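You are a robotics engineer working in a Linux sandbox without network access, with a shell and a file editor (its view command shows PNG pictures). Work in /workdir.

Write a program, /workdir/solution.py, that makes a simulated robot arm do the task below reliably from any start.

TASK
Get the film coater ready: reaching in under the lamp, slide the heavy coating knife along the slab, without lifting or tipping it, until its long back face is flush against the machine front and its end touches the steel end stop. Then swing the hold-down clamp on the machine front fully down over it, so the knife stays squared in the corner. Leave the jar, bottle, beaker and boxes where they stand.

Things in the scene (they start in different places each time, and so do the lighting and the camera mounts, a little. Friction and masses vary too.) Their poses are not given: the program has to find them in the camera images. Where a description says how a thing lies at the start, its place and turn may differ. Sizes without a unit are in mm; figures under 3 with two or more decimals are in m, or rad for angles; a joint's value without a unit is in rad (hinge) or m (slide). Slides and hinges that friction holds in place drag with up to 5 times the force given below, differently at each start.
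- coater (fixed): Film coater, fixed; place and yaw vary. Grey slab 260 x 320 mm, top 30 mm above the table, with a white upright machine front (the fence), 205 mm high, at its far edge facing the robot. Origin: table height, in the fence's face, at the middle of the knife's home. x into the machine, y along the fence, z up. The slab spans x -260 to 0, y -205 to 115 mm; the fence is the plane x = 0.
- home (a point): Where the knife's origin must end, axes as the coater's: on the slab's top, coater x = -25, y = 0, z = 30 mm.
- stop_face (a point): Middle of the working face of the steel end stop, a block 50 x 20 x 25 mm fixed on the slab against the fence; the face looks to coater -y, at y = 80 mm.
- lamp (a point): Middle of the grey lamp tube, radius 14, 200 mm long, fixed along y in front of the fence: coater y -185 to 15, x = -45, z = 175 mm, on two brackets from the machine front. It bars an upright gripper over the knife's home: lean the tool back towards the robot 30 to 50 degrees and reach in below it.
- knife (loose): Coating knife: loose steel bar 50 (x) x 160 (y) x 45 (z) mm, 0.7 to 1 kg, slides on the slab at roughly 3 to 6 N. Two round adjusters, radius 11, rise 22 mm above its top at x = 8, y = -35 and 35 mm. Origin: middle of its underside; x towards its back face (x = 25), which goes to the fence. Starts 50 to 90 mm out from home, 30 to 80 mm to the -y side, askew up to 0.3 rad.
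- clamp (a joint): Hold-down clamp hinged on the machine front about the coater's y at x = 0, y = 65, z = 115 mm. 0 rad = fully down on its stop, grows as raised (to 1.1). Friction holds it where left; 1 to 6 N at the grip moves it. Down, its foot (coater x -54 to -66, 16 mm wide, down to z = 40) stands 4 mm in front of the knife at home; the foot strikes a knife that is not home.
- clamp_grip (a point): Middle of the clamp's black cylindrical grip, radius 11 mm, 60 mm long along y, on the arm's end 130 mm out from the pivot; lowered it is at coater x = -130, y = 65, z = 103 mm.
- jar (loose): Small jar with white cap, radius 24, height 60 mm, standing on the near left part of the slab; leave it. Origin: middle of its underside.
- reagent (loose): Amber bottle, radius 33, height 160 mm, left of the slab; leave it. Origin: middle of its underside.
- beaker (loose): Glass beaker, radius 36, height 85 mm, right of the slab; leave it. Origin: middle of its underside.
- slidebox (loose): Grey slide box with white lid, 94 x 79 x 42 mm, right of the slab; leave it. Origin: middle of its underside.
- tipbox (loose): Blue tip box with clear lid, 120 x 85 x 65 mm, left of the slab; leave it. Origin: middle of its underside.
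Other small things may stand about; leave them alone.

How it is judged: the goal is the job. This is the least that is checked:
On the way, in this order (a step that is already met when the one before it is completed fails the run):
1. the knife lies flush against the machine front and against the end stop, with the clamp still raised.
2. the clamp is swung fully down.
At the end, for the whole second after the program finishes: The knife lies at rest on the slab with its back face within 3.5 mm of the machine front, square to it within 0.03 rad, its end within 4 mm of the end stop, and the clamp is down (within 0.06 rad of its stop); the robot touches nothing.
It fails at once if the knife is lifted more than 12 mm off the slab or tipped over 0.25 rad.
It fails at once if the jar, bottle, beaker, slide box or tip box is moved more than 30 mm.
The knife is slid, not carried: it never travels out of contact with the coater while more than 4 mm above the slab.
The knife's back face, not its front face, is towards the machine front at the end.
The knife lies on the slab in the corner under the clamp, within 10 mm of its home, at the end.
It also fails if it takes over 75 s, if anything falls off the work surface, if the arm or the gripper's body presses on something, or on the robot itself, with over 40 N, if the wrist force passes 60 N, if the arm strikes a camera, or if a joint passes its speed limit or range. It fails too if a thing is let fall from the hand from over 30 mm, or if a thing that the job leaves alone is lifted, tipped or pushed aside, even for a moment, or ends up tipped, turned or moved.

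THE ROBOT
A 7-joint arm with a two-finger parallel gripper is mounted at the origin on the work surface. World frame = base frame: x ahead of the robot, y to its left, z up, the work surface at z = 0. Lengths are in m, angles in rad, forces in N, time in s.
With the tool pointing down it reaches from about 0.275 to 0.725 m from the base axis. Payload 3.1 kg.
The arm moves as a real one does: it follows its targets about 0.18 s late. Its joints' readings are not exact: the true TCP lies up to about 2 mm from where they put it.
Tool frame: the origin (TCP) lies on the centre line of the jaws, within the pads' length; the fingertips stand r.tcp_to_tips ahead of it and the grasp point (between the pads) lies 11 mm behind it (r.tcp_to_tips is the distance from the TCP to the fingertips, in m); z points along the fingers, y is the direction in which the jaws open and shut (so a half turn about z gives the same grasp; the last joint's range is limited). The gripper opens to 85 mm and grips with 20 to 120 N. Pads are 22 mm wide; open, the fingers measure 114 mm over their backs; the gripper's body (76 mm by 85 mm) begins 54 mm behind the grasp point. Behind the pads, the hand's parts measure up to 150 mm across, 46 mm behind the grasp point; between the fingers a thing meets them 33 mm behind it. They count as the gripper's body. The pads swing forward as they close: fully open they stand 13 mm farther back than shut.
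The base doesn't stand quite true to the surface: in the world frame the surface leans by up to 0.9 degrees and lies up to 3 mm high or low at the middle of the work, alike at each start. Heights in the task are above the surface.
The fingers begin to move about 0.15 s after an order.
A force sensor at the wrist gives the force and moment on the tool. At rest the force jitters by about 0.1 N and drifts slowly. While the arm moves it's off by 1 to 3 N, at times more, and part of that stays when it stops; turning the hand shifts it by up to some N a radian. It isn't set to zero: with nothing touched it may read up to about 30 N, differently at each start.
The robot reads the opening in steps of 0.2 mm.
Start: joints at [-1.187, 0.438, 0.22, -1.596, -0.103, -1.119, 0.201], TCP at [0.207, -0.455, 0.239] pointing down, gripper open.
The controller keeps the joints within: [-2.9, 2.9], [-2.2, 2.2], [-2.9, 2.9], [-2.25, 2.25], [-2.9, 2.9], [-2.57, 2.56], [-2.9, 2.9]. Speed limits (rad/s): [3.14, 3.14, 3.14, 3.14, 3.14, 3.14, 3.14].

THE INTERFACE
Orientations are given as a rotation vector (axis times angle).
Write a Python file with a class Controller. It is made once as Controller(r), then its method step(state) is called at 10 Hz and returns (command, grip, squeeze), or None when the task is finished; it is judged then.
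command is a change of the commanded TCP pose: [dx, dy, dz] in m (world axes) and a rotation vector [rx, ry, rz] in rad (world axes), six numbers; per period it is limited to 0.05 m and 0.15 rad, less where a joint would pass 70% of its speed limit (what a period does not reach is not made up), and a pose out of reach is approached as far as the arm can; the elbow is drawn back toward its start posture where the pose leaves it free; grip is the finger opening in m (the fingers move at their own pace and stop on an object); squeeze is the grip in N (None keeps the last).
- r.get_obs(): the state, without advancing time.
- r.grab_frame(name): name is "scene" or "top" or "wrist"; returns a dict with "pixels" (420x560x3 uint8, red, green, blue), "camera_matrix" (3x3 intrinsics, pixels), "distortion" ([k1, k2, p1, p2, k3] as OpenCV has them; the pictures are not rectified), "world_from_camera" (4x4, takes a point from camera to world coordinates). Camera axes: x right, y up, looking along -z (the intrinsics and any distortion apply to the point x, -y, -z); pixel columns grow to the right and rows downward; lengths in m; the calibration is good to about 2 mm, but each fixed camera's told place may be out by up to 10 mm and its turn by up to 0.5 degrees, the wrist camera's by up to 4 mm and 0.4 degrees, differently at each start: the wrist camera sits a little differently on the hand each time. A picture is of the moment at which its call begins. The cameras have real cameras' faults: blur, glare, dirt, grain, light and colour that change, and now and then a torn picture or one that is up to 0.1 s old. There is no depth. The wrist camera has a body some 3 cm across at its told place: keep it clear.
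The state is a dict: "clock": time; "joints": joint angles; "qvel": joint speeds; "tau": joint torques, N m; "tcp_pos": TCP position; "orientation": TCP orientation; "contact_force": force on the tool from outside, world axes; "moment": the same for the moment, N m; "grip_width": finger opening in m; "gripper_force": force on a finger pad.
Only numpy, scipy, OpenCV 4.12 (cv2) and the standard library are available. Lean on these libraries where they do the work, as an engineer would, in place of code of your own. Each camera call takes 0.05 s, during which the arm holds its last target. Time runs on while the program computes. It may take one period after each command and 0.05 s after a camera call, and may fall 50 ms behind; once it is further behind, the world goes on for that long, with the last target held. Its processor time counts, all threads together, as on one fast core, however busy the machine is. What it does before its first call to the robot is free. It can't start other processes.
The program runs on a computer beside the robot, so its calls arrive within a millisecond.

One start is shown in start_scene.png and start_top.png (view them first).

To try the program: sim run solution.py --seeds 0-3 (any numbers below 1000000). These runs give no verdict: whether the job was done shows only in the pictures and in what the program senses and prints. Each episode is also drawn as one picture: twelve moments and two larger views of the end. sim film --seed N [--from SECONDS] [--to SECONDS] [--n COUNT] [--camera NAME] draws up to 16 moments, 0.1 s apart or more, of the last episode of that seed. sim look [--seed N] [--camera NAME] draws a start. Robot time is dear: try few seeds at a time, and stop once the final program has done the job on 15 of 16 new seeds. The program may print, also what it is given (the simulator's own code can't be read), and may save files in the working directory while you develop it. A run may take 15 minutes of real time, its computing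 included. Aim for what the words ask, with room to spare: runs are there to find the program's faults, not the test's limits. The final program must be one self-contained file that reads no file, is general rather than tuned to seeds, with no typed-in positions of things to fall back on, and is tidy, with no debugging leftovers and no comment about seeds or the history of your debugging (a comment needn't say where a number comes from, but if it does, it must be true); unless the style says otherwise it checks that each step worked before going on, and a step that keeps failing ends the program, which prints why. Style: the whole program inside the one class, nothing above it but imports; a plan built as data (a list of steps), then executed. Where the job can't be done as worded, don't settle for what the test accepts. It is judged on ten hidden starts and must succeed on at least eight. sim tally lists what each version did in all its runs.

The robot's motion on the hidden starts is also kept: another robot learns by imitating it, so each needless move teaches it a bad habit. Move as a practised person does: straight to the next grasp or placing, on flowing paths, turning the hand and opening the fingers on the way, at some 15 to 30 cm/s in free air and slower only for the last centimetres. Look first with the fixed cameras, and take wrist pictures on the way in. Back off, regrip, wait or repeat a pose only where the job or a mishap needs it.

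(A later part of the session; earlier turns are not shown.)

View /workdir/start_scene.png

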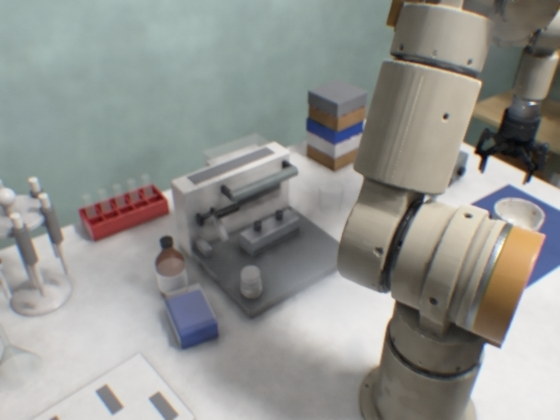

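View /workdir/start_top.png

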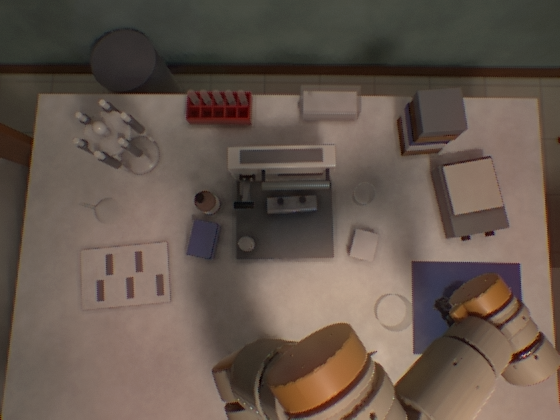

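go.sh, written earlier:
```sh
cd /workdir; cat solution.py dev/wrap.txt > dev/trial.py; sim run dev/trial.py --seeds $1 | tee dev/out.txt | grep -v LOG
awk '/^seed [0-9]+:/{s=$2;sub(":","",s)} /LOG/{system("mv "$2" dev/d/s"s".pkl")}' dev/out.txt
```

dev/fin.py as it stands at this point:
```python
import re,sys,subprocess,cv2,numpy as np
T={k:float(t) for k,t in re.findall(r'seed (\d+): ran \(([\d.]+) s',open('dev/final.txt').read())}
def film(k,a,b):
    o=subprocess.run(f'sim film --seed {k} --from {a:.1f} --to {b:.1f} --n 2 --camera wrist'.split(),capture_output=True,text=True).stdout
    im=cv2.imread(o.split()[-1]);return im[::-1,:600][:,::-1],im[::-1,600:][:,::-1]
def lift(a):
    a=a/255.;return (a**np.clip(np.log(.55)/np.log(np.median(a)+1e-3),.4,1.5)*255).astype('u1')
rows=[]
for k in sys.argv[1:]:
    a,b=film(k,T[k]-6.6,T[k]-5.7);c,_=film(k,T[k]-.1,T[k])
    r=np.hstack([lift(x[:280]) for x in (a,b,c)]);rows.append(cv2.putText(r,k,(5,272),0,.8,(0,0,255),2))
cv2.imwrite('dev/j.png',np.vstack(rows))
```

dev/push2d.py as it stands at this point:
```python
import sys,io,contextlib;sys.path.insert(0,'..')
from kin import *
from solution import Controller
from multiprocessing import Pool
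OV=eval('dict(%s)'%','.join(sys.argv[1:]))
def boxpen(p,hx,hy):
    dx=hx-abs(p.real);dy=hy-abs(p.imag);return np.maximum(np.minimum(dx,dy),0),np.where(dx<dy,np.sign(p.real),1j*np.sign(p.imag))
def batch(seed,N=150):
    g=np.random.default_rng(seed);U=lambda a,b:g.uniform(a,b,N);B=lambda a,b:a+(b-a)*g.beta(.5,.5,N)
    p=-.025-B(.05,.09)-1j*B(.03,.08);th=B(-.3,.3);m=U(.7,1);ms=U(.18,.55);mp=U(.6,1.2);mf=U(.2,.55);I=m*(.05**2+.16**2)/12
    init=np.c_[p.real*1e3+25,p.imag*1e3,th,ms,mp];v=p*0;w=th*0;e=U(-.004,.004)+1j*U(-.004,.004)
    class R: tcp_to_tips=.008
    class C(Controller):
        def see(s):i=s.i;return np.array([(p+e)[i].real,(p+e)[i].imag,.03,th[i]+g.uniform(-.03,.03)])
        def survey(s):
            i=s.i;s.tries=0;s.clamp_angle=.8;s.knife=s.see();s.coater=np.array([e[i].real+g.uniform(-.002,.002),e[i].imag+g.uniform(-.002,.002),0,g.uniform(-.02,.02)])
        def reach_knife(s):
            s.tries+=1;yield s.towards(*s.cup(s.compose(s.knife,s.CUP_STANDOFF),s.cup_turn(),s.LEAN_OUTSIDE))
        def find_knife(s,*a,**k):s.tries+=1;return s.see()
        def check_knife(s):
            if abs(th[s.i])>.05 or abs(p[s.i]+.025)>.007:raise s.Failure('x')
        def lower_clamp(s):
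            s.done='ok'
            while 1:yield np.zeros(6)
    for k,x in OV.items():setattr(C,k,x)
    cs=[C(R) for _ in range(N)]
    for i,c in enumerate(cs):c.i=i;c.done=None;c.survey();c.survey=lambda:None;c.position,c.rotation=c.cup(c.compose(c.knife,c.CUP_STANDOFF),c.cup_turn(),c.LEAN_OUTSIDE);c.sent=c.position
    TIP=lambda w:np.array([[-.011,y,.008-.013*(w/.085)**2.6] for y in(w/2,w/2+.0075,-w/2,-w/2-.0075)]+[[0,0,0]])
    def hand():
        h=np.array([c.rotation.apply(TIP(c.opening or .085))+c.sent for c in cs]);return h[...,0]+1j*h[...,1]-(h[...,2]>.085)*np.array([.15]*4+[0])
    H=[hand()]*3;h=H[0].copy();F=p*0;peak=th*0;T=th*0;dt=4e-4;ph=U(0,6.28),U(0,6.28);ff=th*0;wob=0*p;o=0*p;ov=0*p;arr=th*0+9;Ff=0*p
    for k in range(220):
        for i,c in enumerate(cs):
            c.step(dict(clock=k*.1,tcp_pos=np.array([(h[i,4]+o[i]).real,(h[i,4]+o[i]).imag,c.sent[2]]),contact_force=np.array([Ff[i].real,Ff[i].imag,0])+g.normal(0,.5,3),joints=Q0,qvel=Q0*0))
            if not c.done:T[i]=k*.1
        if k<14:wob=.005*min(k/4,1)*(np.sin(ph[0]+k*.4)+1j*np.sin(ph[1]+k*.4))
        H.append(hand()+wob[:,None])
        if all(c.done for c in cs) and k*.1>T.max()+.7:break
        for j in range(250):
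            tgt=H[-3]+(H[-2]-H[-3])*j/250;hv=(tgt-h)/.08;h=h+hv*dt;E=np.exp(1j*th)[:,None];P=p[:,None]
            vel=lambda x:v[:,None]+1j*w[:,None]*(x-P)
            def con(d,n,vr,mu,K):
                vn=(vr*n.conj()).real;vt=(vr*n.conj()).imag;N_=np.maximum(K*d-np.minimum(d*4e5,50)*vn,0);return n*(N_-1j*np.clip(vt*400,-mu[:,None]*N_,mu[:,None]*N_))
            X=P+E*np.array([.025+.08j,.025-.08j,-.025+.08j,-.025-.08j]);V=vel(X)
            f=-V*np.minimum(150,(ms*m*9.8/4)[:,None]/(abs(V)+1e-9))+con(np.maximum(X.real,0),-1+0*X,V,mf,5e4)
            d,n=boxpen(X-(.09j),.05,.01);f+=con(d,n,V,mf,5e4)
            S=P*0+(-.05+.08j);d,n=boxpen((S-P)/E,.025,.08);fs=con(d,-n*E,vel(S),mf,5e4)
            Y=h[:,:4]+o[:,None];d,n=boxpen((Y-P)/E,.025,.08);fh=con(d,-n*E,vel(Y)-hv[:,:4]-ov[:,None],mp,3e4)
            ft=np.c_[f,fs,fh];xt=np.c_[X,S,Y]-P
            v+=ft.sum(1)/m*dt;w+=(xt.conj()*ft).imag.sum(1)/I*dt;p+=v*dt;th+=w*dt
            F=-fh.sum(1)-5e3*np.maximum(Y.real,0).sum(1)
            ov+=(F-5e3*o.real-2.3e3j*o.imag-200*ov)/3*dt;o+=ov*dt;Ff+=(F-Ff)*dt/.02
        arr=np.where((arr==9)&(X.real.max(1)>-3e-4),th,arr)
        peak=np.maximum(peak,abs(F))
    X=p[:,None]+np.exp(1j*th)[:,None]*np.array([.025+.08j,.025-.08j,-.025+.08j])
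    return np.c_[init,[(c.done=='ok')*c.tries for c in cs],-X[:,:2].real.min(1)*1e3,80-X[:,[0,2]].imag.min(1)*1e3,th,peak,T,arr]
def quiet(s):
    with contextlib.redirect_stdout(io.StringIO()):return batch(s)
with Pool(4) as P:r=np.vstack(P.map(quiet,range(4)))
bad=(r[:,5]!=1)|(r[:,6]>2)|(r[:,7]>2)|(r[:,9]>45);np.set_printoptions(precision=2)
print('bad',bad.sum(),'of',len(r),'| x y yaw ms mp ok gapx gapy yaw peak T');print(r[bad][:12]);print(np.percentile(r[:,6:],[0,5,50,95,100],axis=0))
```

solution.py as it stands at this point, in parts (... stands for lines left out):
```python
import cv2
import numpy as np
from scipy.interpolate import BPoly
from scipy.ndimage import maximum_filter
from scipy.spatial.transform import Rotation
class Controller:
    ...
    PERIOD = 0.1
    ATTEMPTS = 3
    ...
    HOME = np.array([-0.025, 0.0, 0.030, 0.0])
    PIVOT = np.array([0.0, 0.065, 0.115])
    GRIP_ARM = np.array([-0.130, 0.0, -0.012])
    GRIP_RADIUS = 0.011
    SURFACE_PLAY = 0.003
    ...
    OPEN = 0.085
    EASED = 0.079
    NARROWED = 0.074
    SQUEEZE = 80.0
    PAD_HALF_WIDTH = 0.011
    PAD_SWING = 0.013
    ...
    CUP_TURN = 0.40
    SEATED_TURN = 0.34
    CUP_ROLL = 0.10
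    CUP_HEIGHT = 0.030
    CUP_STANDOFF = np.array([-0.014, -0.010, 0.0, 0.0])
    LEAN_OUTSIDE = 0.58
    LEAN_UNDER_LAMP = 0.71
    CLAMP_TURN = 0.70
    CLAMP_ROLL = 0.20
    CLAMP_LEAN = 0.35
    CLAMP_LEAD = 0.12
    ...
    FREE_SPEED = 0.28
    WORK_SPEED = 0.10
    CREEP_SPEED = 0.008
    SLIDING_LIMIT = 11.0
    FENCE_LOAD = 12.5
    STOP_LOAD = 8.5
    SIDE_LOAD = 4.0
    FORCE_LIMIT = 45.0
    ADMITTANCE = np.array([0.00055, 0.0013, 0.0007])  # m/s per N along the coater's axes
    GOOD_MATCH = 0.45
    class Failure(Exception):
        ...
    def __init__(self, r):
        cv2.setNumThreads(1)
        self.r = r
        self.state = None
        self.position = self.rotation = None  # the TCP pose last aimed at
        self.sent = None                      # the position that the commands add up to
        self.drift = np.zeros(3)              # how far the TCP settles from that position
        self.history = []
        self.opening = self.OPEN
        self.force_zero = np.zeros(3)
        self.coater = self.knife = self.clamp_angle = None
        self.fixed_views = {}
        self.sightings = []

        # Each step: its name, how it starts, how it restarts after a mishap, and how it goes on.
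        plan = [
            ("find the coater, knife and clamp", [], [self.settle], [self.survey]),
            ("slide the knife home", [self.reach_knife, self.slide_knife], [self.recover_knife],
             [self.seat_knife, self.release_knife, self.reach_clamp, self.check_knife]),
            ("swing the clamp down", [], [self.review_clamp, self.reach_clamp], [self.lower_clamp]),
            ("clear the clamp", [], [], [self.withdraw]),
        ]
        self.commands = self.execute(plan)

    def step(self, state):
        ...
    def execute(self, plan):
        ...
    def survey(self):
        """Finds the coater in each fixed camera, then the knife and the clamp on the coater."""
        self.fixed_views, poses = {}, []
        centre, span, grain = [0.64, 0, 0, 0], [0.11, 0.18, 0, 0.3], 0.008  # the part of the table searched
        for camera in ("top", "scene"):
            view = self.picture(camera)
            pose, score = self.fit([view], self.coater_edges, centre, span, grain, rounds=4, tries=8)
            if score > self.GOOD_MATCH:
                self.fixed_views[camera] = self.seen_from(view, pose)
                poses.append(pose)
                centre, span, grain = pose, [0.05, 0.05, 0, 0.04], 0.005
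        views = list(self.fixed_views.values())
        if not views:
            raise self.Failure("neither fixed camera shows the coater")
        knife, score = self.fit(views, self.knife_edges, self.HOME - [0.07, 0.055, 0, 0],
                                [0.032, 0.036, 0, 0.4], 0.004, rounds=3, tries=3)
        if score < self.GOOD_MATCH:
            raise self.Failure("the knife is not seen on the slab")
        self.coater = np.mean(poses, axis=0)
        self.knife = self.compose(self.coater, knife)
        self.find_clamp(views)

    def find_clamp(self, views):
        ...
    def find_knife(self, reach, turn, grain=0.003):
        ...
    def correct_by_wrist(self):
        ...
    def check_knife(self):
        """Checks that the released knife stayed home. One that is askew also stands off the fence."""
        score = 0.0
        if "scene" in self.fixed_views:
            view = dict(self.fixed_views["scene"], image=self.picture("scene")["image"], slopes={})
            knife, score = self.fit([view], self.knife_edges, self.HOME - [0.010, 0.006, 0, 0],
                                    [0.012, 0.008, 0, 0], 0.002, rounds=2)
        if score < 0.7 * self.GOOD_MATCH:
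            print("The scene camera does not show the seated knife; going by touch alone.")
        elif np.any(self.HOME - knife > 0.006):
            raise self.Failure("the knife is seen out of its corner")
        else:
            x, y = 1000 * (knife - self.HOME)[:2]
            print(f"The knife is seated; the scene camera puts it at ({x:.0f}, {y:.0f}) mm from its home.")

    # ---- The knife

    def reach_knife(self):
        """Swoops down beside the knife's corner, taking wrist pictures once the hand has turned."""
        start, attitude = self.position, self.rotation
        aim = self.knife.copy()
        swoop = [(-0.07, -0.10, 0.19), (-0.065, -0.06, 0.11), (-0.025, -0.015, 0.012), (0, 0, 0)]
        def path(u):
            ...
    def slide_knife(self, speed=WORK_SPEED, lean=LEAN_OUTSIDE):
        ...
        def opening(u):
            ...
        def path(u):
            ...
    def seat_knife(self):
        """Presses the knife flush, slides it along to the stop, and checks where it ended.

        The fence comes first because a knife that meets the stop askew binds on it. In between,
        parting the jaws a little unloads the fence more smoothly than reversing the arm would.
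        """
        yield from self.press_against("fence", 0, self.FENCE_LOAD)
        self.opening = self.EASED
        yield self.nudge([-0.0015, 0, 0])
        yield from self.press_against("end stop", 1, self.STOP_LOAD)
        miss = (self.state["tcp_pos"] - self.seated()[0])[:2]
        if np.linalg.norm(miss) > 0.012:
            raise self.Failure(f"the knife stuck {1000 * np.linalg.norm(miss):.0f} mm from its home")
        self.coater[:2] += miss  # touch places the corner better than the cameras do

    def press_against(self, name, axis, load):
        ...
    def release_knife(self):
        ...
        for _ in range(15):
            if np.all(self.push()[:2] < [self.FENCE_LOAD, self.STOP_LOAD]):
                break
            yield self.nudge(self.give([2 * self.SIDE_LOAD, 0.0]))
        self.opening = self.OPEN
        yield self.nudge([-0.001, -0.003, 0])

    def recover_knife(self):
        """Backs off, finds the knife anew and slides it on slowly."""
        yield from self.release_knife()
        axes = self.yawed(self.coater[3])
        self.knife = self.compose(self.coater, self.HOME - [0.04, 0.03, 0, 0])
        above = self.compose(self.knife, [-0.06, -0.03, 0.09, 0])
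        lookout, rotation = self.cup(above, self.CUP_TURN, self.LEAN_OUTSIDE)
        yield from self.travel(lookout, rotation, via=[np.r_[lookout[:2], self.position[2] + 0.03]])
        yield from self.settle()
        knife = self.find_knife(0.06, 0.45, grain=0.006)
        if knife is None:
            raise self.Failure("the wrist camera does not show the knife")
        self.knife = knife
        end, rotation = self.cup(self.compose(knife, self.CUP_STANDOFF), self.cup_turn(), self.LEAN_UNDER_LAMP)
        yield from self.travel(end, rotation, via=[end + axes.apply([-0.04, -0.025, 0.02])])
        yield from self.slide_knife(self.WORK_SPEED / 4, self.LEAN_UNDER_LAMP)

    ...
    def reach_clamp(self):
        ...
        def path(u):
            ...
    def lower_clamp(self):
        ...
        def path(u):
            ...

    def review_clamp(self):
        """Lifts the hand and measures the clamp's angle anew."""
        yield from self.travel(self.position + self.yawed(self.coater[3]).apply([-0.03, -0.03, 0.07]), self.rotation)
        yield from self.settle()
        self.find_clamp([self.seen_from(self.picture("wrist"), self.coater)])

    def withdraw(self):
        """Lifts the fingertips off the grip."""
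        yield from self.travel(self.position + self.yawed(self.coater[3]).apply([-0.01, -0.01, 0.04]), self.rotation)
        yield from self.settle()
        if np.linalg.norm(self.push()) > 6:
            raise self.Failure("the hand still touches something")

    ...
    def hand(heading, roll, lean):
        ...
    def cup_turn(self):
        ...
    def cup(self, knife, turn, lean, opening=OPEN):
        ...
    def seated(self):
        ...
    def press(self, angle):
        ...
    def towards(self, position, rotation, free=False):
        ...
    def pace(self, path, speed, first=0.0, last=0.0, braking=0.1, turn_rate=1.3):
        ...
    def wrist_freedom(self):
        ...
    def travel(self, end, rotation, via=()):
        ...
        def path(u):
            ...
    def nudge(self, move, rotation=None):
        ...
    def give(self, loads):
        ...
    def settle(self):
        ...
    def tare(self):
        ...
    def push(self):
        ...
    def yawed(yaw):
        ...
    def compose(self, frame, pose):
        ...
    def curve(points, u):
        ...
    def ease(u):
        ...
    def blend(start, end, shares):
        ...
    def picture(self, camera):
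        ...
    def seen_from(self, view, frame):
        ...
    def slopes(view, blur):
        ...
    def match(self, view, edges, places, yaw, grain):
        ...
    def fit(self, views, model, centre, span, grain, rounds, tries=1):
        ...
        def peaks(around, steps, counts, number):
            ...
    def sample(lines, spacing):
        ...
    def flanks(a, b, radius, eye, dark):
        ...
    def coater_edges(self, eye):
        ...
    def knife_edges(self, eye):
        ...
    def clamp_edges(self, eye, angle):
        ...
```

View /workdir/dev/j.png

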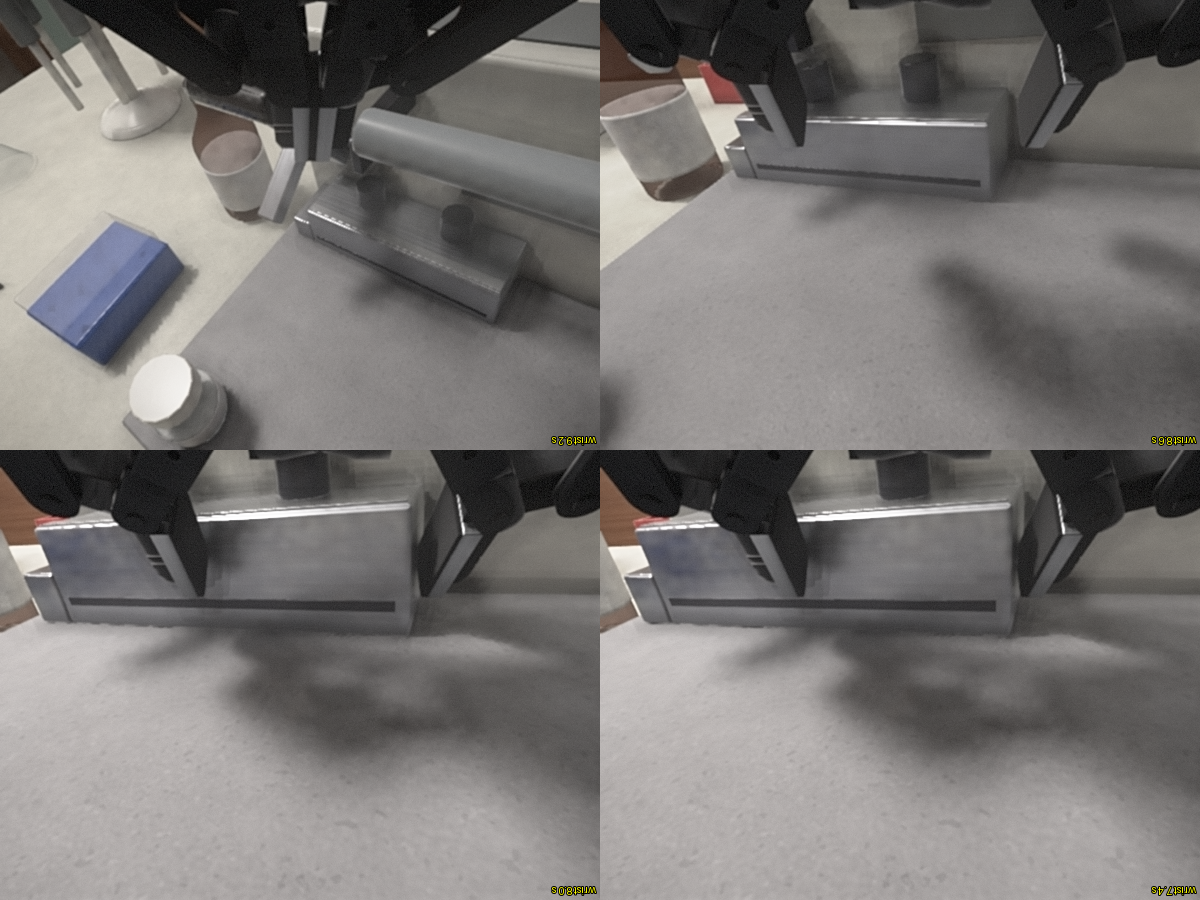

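```bash
cd /workdir; python - <<'E'
for f in ('solution.py','dev/debug_solution.py'):
    s=open(f).read()
    for a,b in (('np.any(self.HOME - knife > 0.006)','np.any((self.HOME - knife)[:2] > [0.0055, 0.0095])'),
      ('''"""Checks that the released knife stayed home. One that is askew also stands off the fence."""''','''"""Checks that the released knife was not dragged away; one that is askew also stands off the fence.

        This is coarser than the check by touch, above all along the fence.
        """''')):
        assert a in s; s=s.replace(a,b)
    open(f,'w').write(s)
E
md5sum solution.py; sim run solution.py --seeds 200-203 | tee -a dev/final.txt | grep -v -E 'drawn|printed'; sim run solution.py --seeds 204-207 | tee -a dev/final.txt | grep -v -E 'drawn|printed'; sed -i 's/T\[k\]-6.6,T\[k\]-5.7/T[k]-6.3,T[k]-5.7/' dev/fin.py; python dev/fin.py 200 201 202 203; cp dev/j.png dev/j1.png; python dev/fin.py 204 205 206 207
```

View /workdir/dev/j1.png

View /workdir/dev/j.png

```text
498c4f34d866daf5a3ea1c4a3cbf4465  solution.py
seed 200: ran (21.71 s, 0.21 s of it while the program computed)
  peaks (forces smoothed over 0.04 s; joint_speed as a share of its limit): {'wrist_N': 27.66, 'joint_speed': 0.5}
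    Attempt 1 to slide the knife home failed: the knife is seen out of its corner.
    Attempt 2 to slide the knife home failed: the knife is seen out of its corner.
    Attempt 3 to slide the knife home failed: the wrist camera does not show the knife.
    Stopped: could not slide the knife home.
seed 201: ran (14.21 s, 0.16 s of it while the program computed)
  peaks (forces smoothed over 0.04 s; joint_speed as a share of its limit): {'wrist_N': 27.67, 'joint_speed': 0.4}
    The knife is seated; the scene camera puts it at (0, 4) mm from its home.
    The clamp is down; its stop was felt -3 mm from the expected height.
    The coater is ready.
seed 202: ran (13.7 s, 0.15 s of it while the program computed)
  peaks (forces smoothed over 0.04 s; joint_speed as a share of its limit): {'wrist_N': 22.43, 'joint_speed': 0.39}
    The knife is seated; the scene camera puts it at (0, 0) mm from its home.
    The clamp is down; its stop was felt -2 mm from the expected height.
    The coater is ready.
seed 203: ran (29.3 s, 0.35 s of it while the program computed)
  peaks (forces smoothed over 0.04 s; joint_speed as a share of its limit): {'wrist_N': 27.55, 'joint_speed': 0.48}
    Attempt 1 to slide the knife home failed: the knife is seen out of its corner.
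    Attempt 2 to slide the knife home failed: the knife is seen out of its corner.
    Attempt 3 to slide the knife home failed: the knife is seen out of its corner.
    Stopped: could not slide the knife home.
4 run
seed 204: ran (15.41 s, 0.16 s of it while the program computed)
  peaks (forces smoothed over 0.04 s; joint_speed as a share of its limit): {'wrist_N': 33.69, 'joint_speed': 0.57}
    The knife is seated; the scene camera puts it at (1, -4) mm from its home.
    The clamp is down; its stop was felt -2 mm from the expected height.
    The coater is ready.
seed 205: ran (14.82 s, 0.17 s of it while the program computed)
  peaks (forces smoothed over 0.04 s; joint_speed as a share of its limit): {'wrist_N': 25.99, 'joint_speed': 0.61}
    The knife is seated; the scene camera puts it at (-1, -2) mm from its home.
    The clamp is down; its stop was felt -2 mm from the expected height.
    The coater is ready.
seed 206: ran (14.59 s, 0.14 s of it while the program computed)
  peaks (forces smoothed over 0.04 s; joint_speed as a share of its limit): {'wrist_N': 22.64, 'joint_speed': 0.44}
    The knife is seated; the scene camera puts it at (0, -1) mm from its home.
    The clamp is down; its stop was felt -3 mm from the expected height.
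    The coater is ready.
seed 207: ran (15.11 s, 0.16 s of it while the program computed)
  peaks (forces smoothed over 0.04 s; joint_speed as a share of its limit): {'wrist_N': 22.16, 'joint_speed': 0.61}
    The knife is seated; the scene camera puts it at (-1, -1) mm from its home.
    The clamp is down; its stop was felt -2 mm from the expected height.
    The coater is ready.
4 run
```

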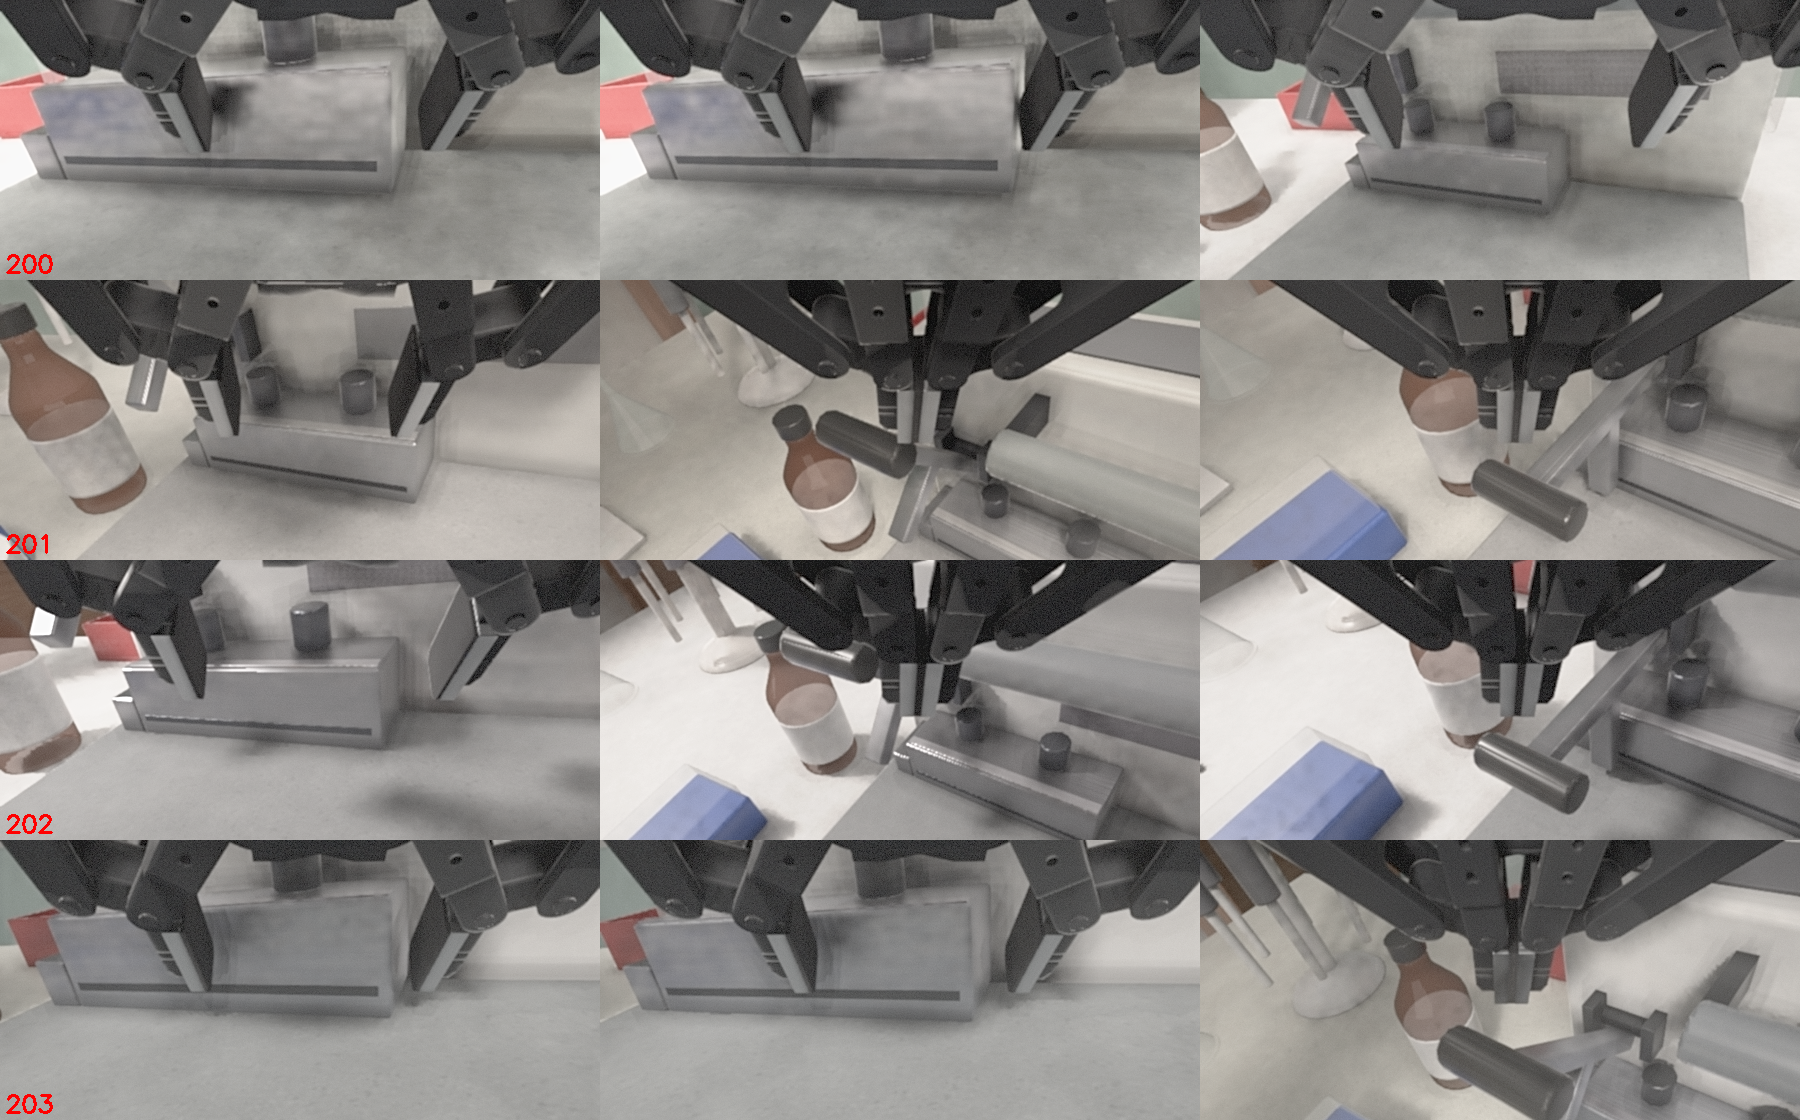

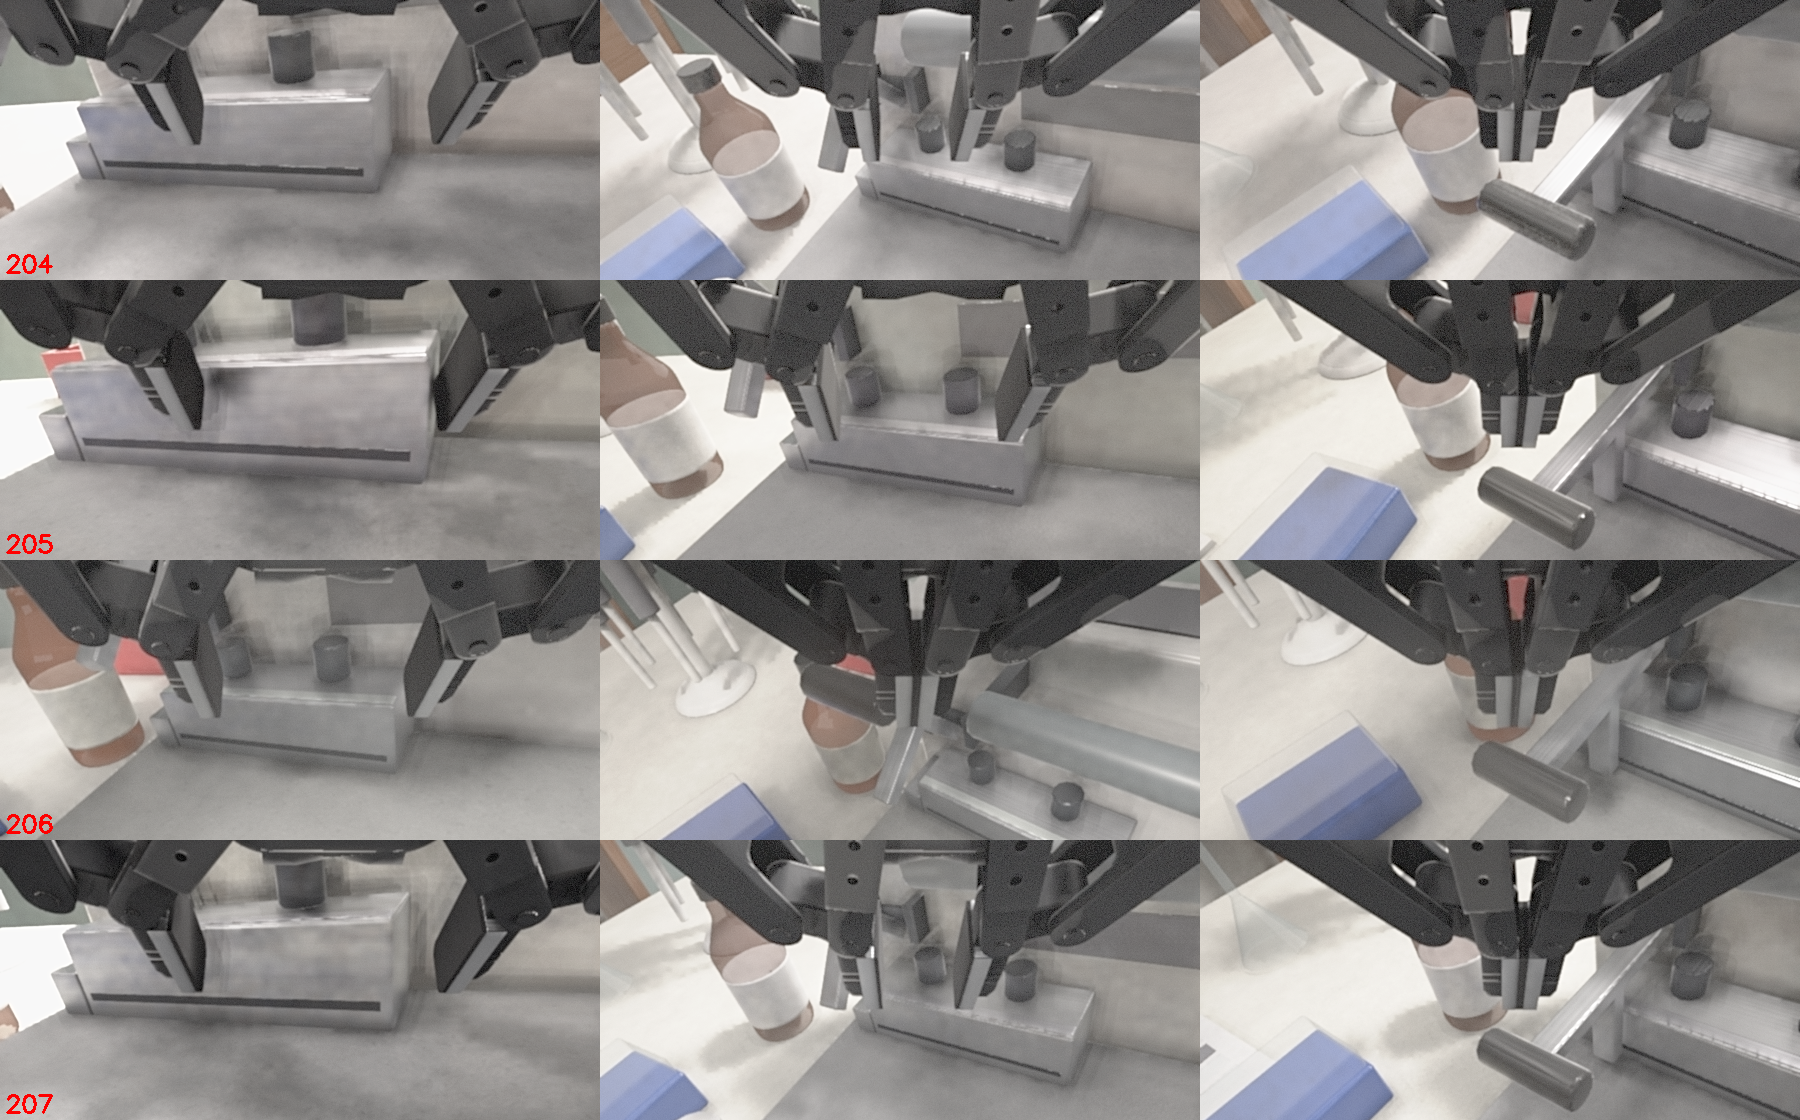

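```bash
cd /workdir/dev; export OMP_NUM_THREADS=1; cp wrap.txt wrap0.txt; python - <<'E'
s=open('wrap.txt').read()
a=s.index('    def withdraw');b=s.index('    def step')
s=s[:a]+'''    def check_knife(s):
        try: super().check_knife()
        except s.Failure as e: print(e)
    def lower_clamp(s): pass
    def withdraw(s): pass
    def reach_clamp(s):
        p0 = np.array(s.state['tcp_pos'])
        for c in super().reach_clamp():
            if .008 < np.linalg.norm(s.state['tcp_pos'] - p0) < .075: s.r.grab_frame('wrist'); s.r.d['fr'][-1]['out'] = np.linalg.norm(s.state['tcp_pos'] - p0)
            yield c
'''+s[b:]
open('wrap.txt','w').write(s)
E
for r in 200-203 103-106; do sh go.sh $r | grep -E 'ran|check|miss|coater [ts]'; done; cat vis.py | head -40
```

```text
seed 200: ran (10.99 s, 0.14 s of it while the program computed)
    coater top [ 0.7    -0.004   0.     -0.0929] 0.83593416
    coater scene [ 0.7319 -0.0134  0.     -0.1045] 0.85095954
    miss [-2.3557 -1.5572  2.0015] [ 6.4033 13.9541  3.1766] [ 1.5871 -2.6544  2.2277]
    check [-7.  0.  0.  0.] 0.51790154
seed 201: ran (10.52 s, 0.17 s of it while the program computed)
    coater top [ 0.645 -0.012  0.     0.031] 0.8283699
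    coater scene [ 0.6506 -0.0214  0.      0.031 ] 0.82274246
    miss [-0.8051 -1.9899 -0.3167] [ 7.4325 12.2566 -5.1512] [ 0.6432 -2.7755  1.9867]
    check [0. 4. 0. 0.] 0.40351155
seed 202: ran (10.2 s, 0.15 s of it while the program computed)
    coater top [ 0.691  -0.047   0.      0.0557] 0.8040644
    coater scene [ 0.686  -0.0439  0.      0.0828] 0.7343261
    miss [-1.3593 -5.4588  2.1011] [ 7.4271 11.7324  5.1474] [ 0.4549 -3.9639  0.7327]
    check [ 1. -2.  0.  0.] 0.38842422
seed 203: ran (11.22 s, 0.07 s of it while the program computed)
    coater top [ 0.694   0.019   0.     -0.0743] 0.9347333
    coater scene [ 0.7215 -0.0041  0.     -0.0956] 0.74522424
    miss [-3.1079 -2.0074  1.5943] [ 5.3335 14.6424  4.3394] [ 1.2739 -2.8123  1.9564]
    check [-8.  0.  0.  0.] 0.55952907
seed 103: ran (10.26 s, 0.11 s of it while the program computed)
    coater top [ 0.653  -0.041   0.      0.1115] 0.8762269
    coater scene [ 0.6542 -0.066   0.      0.1211] 0.78563875
    miss [-0.7359 -6.4857  1.3377] [ 8.5441 11.6487  2.8417] [ 0.3211 -3.0896  1.0369]
    check [1. 1. 0. 0.] 0.28462815
seed 104: ran (11.87 s, 0.17 s of it while the program computed)
    coater top [ 0.656   0.031   0.     -0.1053] 0.8127279
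    coater scene [ 0.6735  0.0229  0.     -0.1053] 0.9376493
    miss [-1.0761 -3.4383  2.7226] [ 5.4277 11.5755  1.7003] [ 0.6709 -2.8785  1.3835]
    check [-1. -3.  0.  0.] 0.5437722
seed 105: ran (11.48 s, 0.13 s of it while the program computed)
    coater top [ 0.717   0.056   0.     -0.0031] 0.9347868
    coater scene [0.7182 0.0423 0.     0.0046] 0.98653054
    miss [ 1.1584 -4.1631  0.8489] [ 2.3573 10.2678  4.8594] [ 0.9527 -1.778   2.0959]
    check [-17. -16.   0.   0.] 0.26625633
seed 106: ran (11.32 s, 0.17 s of it while the program computed)
    coater top [ 0.673  -0.011   0.     -0.0186] 0.78966546
    coater scene [ 0.6799 -0.0079  0.     -0.0031] 0.81237876
    miss [ 1.059  -3.493   0.4288] [ 1.9535 10.1528  3.8319] [ 1.4307 -2.7589  2.1318]
    check [ 0. -7.  0.  0.] 0.32840154
import sys,time;sys.path.insert(0,'..')
from u import *
from solution import Controller
class R:
    tcp_to_tips=.008
    def __init__(s,d):s.d=d
    def grab_frame(s,n):return s.d[n]
def draw(c,v,items,z=3,crop=True):
    im=cv2.cvtColor(cv2.resize(cv2.normalize(v['image'],None,0,255,cv2.NORM_MINMAX).astype('u1'),None,fx=z,fy=z,interpolation=cv2.INTER_CUBIC),cv2.COLOR_GRAY2BGR)
    for k,(m,pose) in enumerate(items):
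        w=c.seen_from(v,np.array(pose,float));P=m(w['eye'])[0];h=(P-w['eye'])@w['project'].T;uv=(h[:,:2]/h[:,2:]+.5)*z
        if k==0:m0=uv.mean(0)
        for p in uv:cv2.circle(im,tuple(np.clip(p,-9999,9999).astype(int).tolist()),1,[(0,255,0),(0,0,255),(255,255,0)][k],-1)
    return cv2.getRectSubPix(im,(500,500),tuple(m0+[0,30])) if crop else im
if __name__=='__main__':
  out=[]
  for fn in sys.argv[1:]:
    d=pickle.load(open(fn,'rb'));c=Controller(R(d));t=time.process_time();c.survey();print(time.process_time()-t)
    views,k,sc=c.dbg;print(np.array(sc)[::2].round(1))
    out.append(np.vstack([draw(c,v,[(c.coater_edges,[0]*4),(c.knife_edges,k),(lambda e:c.clamp_edges(e,c.clamp_angle),[0]*4)],z) for v,z in zip(views,(3.6,2.6))]))
  cv2.imwrite('v.png',np.hstack(out))
```

```bash
cd /workdir/dev; export OMP_NUM_THREADS=1; cat > wc.py <<'E'
from vis import *
out=[]
def corner(c):
    stop=[(-50,80,0),(-50,100,0),(-50,100,24),(-50,80,24)]
    return lambda e:c.sample([(np.add(stop,[0,0,30]),False),([(0,-205,30),(0,-85,30)],False)],.3)
for k in sys.argv[1:]:
    d=pickle.load(open(f'd/s{k}.pkl','rb'));c=Controller(R(d));co=d['log'][-1][4]
    fr=[f for f in d['fr'] if 'out' in f];shown=False
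    for f in fr:
        d['wrist']=f;w=c.seen_from(c.picture('wrist'),co);t=time.process_time()
        kw,s=c.fit([w],c.knife_edges,c.HOME-[.005,.003,0,0],[.015,.012,.006,.15],.003,4,4);t=time.process_time()-t
        v=c.seen_from(w,c.compose(kw,-c.HOME))
        fence=lambda e:c.sample([([(0,-150,30),(0,-85,30)],False)],.3)
        f1,s1=c.fit([v],fence,[.005,0,0,0],[.012,0,0,0],.001,2)
        stop=lambda e:c.sample([([(-50,83,30),(-50,100,30),(-50,100,54),(-50,83,54)],False)],.3)
        f2,s2=c.fit([v],stop,[.003,.004,0,0],[.008,.009,0,0],.001,2)
        print(k,'%3.0f'%(f['out']*1e3),((kw-c.HOME)*1e3).round(1),'%.2f'%s,'| fence %.1f %.2f'%(f1[0]*1e3,s1),'| stop',(f2[:2]*1e3).round(1),'%.2f  t %.3f'%(s2,t))
        if f['out']>.03 and not shown:
            shown=True;out.append(draw(c,v,[(c.knife_edges,c.HOME),(fence,f1),(stop,f2)],1.6,False)[::-1,::-1][60:340])
out+=[out[0]*0]*(len(out)%2)
cv2.imwrite('j.png',np.vstack([np.hstack(out[i:i+2]) for i in range(0,len(out),2)]))
E
python wc.py 200 201 202 203 103 104 105 106
cat > ce.py <<'E'
from vis import *
o=[]
for k in list(range(20))+[103,104,105,106,200,201,202,203]:
    d=pickle.load(open(f'd/s{k}.pkl','rb'));c=Controller(R(d));co=d['log'][-1][4]
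    a,_=c.fit([c.picture('top')],c.coater_edges,[.64,0,0,0],[.11,.18,0,.3],.008,4,8);b,_=c.fit([c.picture('scene')],c.coater_edges,a,[.05,.05,0,.04],.005,4,8)
    o.append(np.r_[(a-co)[:2],(b-co)[:2],co[:2]]*1e3)
o=np.array(o);print(o.round(0).T)
for w in(0,.3,.4,.5,1):e=o[:,:2]*(1-w)+o[:,2:4]*w;print(w,e.std(0),abs(e).max(0))
E
python ce.py
```

View /workdir/dev/j.png

```text
200  17 [-1.4 -0.2  1.1 35.8] 0.49 | fence -5.0 1.20 | stop [-1. -6.] 0.23  t 0.101
200  35 [ 4.5  2.5 -2.2 40.3] 0.51 | fence -4.5 1.26 | stop [-2.  -4.5] 0.53  t 0.090
200  59 [ 2.9  0.9 -2.2 35.8] 0.51 | fence -4.0 1.24 | stop [-2.5  3. ] 0.72  t 0.077
201  15 [12.   5.8 -3.7 40.3] 0.55 | fence -8.0 1.23 | stop [0.  5.5] 0.72  t 0.100
201  39 [ 7.   3.9 -1.9  8.9] 0.65 | fence -6.0 1.31 | stop [-2.  1.] 0.82  t 0.082
201  60 [ 4.5  4.2 -1.5 17.9] 0.61 | fence -6.5 1.21 | stop [-0.5 -1.5] 0.92  t 0.072
202  13 [ 6.9  1.6  0.8 35.8] 0.61 | fence -8.0 1.40 | stop [-1.  2.] 1.34  t 0.085
202  35 [ 5.3  1.9  0.8 17.9] 0.68 | fence -4.5 1.42 | stop [1.  0.5] 1.12  t 0.079
202  59 [ 1.6  2.4  3.4 31.3] 0.66 | fence -6.0 1.23 | stop [-0.5 -2.5] 1.10  t 0.066
203  17 [ 2.9  3.4  0.  22.4] 0.56 | fence -5.0 0.86 | stop [-2.5 -5.5] 1.34  t 0.103
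203  34 [ 2.2  3.  -0.4 26.8] 0.70 | fence -5.0 0.98 | stop [-1. -4.] 1.15  t 0.085
203  59 [-0.7  3.9  0.4 44.7] 0.65 | fence -8.0 0.76 | stop [-0.5 -1.5] 0.78  t 0.074
103  13 [ 1.2  4.1  2.6 17.9] 0.57 | fence -6.0 1.46 | stop [-1.5 -3.5] 1.04  t 0.085
103  35 [1.4 4.5 1.9 8.9] 0.68 | fence -4.5 1.38 | stop [-0.5 -2.5] 1.02  t 0.082
103  58 [ 2.4  4.8  0.8 13.4] 0.64 | fence -3.5 1.24 | stop [ 1.  -0.5] 0.93  t 0.074
104  13 [ 2.1  1.3  2.6 17.9] 0.56 | fence -6.5 1.04 | stop [-1.5 -3. ] 0.88  t 0.089
104  32 [ 1.9  1.2  2.3 13.4] 0.70 | fence -5.0 1.14 | stop [-2.5 -4. ] 0.85  t 0.086
104  52 [ 3.3  1.6  1.1 13.4] 0.81 | fence -4.0 1.05 | stop [-0.5 -1. ] 0.93  t 0.082
104  73 [2.4 1.3 1.1 8.9] 0.91 | fence -3.0 1.10 | stop [-0.5 -1.5] 1.02  t 0.071
105  16 [-4.5  2.7  2.6 26.8] 0.58 | fence -4.0 1.26 | stop [-3. -6.] 1.00  t 0.092
105  34 [ 1.9  6.7 -0.4 40.3] 0.71 | fence -4.0 1.44 | stop [-1.5 -4. ] 1.09  t 0.080
105  59 [-1.6  5.   1.1 31.3] 0.68 | fence -3.5 1.45 | stop [-1.5 -6. ] 1.01  t 0.073
106  13 [-0.3  0.6  2.3 26.8] 0.55 | fence -5.0 1.42 | stop [-1.  -3.5] 1.11  t 0.083
106  33 [-2.   0.2  2.6 31.3] 0.72 | fence -5.5 1.51 | stop [ 1.  -3.5] 1.12  t 0.074
106  58 [ 3.9  3.2 -1.1 31.3] 0.63 | fence -4.0 1.31 | stop [-1.5 -2.5] 1.18  t 0.068
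[[  7. -11.   8.   2.  -6.  -2.  -3.  -0.  -0.   9.  -2. -10.  -3.  13.  -3.   2.  -9. -11.   0.   9.  -0. -11.  10.  -0.  -6.  -2.   5.  -2.]
 [ -1.  10.  -1.  -8.   2.  -2.  -3.  -4. -10.   1.   3.  -2.   5.   8.   9.   4.  -8.   8.   4.   8.  15.   4.   8.  -7.  -8.   3.  -6.  13.]
 [-13.  -2. -18.   7.  -7.   6.  21. -16.  19.  -4.   8.  -9.   8.   3.  -2. -12. -10.  16.  -2. -13.   1.   6.  11.   7.  26.   3.   0.  25.]
 [ -6.  -0.  17.   3.   2.  -0.   1.   1. -13.   4.  -4.   3.  -7.  -9.  12.  -3.  12.   3.  -4.  13. -10.  -4.  -5.  -4. -17.  -7.  -3. -11.]
 [675. 637. 690. 614. 674. 661. 663. 658. 641. 712. 674. 638. 690. 704. 657. 673. 643. 671. 632. 631. 653. 667. 707. 673. 706. 647. 686. 696.]
 [-63.  90. -27.  -4.  66.  35. -19.  10.  37. -19.  16. -38. 108.   8.  32.  17.  59. -20.   3.  32. -56.  27.  48.  -4.   4. -15. -41.   6.]]
0 [6.6104 6.7634] [12.6619 14.5424]
0.3 [5.1077 5.2685] [10.4126 11.1595]
0.4 [5.3961 5.1119] [10.5376 11.7375]
0.5 [6.0495 5.1665] [11.2551 12.675 ]
1 [11.8631  7.8916] [26.1084 17.4204]
```

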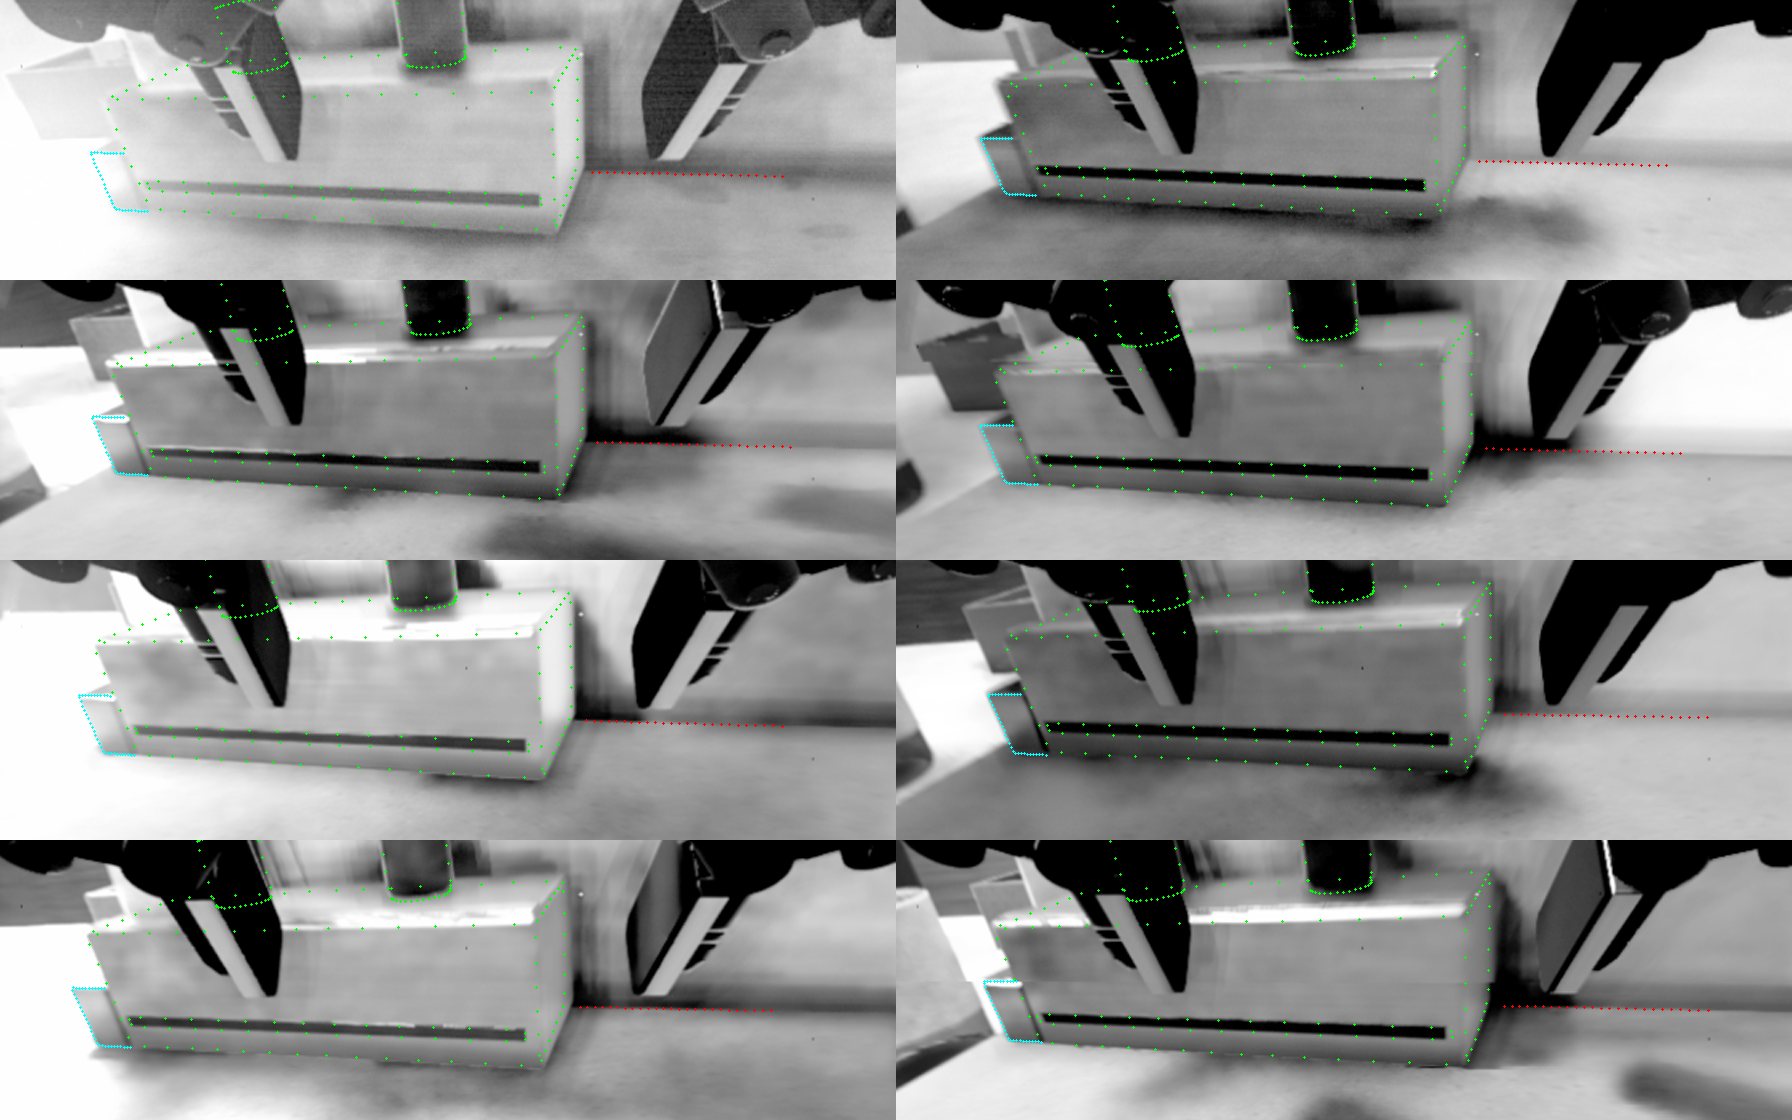

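```bash
cd /workdir; cp dev/wrap0.txt dev/wrap.txt; python - <<'E'
s=open('solution.py').read()
def rep(a,b):
    global s
    assert s.count(a)==1,(a,s.count(a)); s=s.replace(a,b)
a=s.index('    def check_knife');b=s.index('    # ---- The knife')
s=s[:a]+'''    def knife_stayed(self):
        """Whether the wrist camera sees the knife where it was seated; None if it is not seen.

        This is coarser than touch. The fence and the stop bar any shift towards +x or +y.
        """
        knife = self.find_knife(0.015, 0.15)
        if knife is None:
            return None
        x, y, _ = self.yawed(-self.knife[3]).apply((knife - self.knife)[:3])
        return bool(x > -0.008 and y > -0.005 and abs(knife[3] - self.knife[3]) < 0.08)

'''+s[b:]
rep('''        self.coater[:2] += miss  # touch places the corner better than the cameras do
''','''        self.coater[:2] += miss  # touch places the corner better than the cameras do
        self.knife = self.compose(self.coater, self.HOME)
''')
rep('''    def recover_knife''','''    def leave_knife(self):
        """Goes on to the clamp, checking on the way out that the knife was not dragged along."""
        start, verdicts = np.array(self.state["tcp_pos"]), []
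        for command in self.reach_clamp():
            if not any(verdicts) and 0.025 < np.linalg.norm(self.state["tcp_pos"] - start) < 0.12:
                verdicts.append(self.knife_stayed())
            yield command
        if any(verdicts):
            print("The knife is seated, by touch and by sight.")
        elif verdicts.count(False) > 1:
            raise self.Failure("the knife is seen out of its corner")
        else:
            print("The knife is seated, by touch alone: the wrist pictures were unclear.")

    def recover_knife''')
rep('self.reach_clamp, self.check_knife]','self.leave_knife]')
rep('        self.fixed_views = {}\n','')
rep('self.fixed_views, poses = {}, []','views, poses = [], []')
rep('self.fixed_views[camera] = self.seen_from(view, pose)','views.append(self.seen_from(view, pose))')
rep('        views = list(self.fixed_views.values())\n','')
open('solution.py','w').write(s)
E
cp solution.py dev/debug_solution.py; cd dev; export OMP_NUM_THREADS=1; cat > wc2.py <<'E'
from vis import *
for k in sys.argv[1:]:
    d=pickle.load(open(f'd/s{k}.pkl','rb'));c=Controller(R(d));co=d['log'][-1][4];r=[]
    for off in ([0,0,0,0],[0,.011,0,0],[.015,0,0,0],[.01,0,0,.15]):
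        c.knife=c.compose(co,c.HOME+off);v=''
        for f in d['fr']:
            if f.get('out',0)>.025:d['wrist']=f;t=time.process_time();v+={True:'Y',False:'n',None:'?'}[c.knife_stayed()];t=time.process_time()-t
        r.append(v)
    print(k,r,'%.3f'%t)
E
python wc2.py 200 201 202 203 103 104 105 106; cd ..; md5sum solution.py; sim run solution.py --seeds 300-303 | tee -a dev/final.txt | grep -v -E 'drawn|printed'
```

```text
200 ['YY', 'nn', 'nn', 'nn'] 0.104
201 ['YY', 'nn', 'Yn', 'nn'] 0.091
202 ['YY', 'nn', 'nn', 'nn'] 0.089
203 ['YY', 'nn', 'nn', 'nn'] 0.115
103 ['YY', 'nn', 'nn', 'nn'] 0.090
104 ['YYY', 'nnn', 'nnn', 'nnn'] 0.091
105 ['YY', 'YY', 'nn', 'nn'] 0.070
106 ['YY', 'nn', 'nn', 'nn'] 0.074
329ed86e10238d31230ac9c8c5bb743a  solution.py
seed 300: ran (16.11 s, 0.21 s of it while the program computed)
  peaks (forces smoothed over 0.04 s; joint_speed as a share of its limit): {'wrist_N': 21.14, 'joint_speed': 0.43}
    The knife is seated, by touch and by sight.
    The clamp is down; its stop was felt -2 mm from the expected height.
    The coater is ready.
seed 301: ran (16.06 s, 0.21 s of it while the program computed)
  peaks (forces smoothed over 0.04 s; joint_speed as a share of its limit): {'wrist_N': 23.54, 'joint_speed': 0.41}
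    The knife is seated, by touch and by sight.
    The clamp is down; its stop was felt -3 mm from the expected height.
    The coater is ready.
seed 302: ran (13.8 s, 0.15 s of it while the program computed)
  peaks (forces smoothed over 0.04 s; joint_speed as a share of its limit): {'wrist_N': 28.01, 'joint_speed': 0.4}
    The knife is seated, by touch and by sight.
    The clamp is down; its stop was felt -2 mm from the expected height.
    The coater is ready.
seed 303: ran (14.11 s, 0.16 s of it while the program computed)
  peaks (forces smoothed over 0.04 s; joint_speed as a share of its limit): {'wrist_N': 24.58, 'joint_speed': 0.46}
    The knife is seated, by touch and by sight.
    The clamp is down; its stop was felt -2 mm from the expected height.
    The coater is ready.
4 run
```

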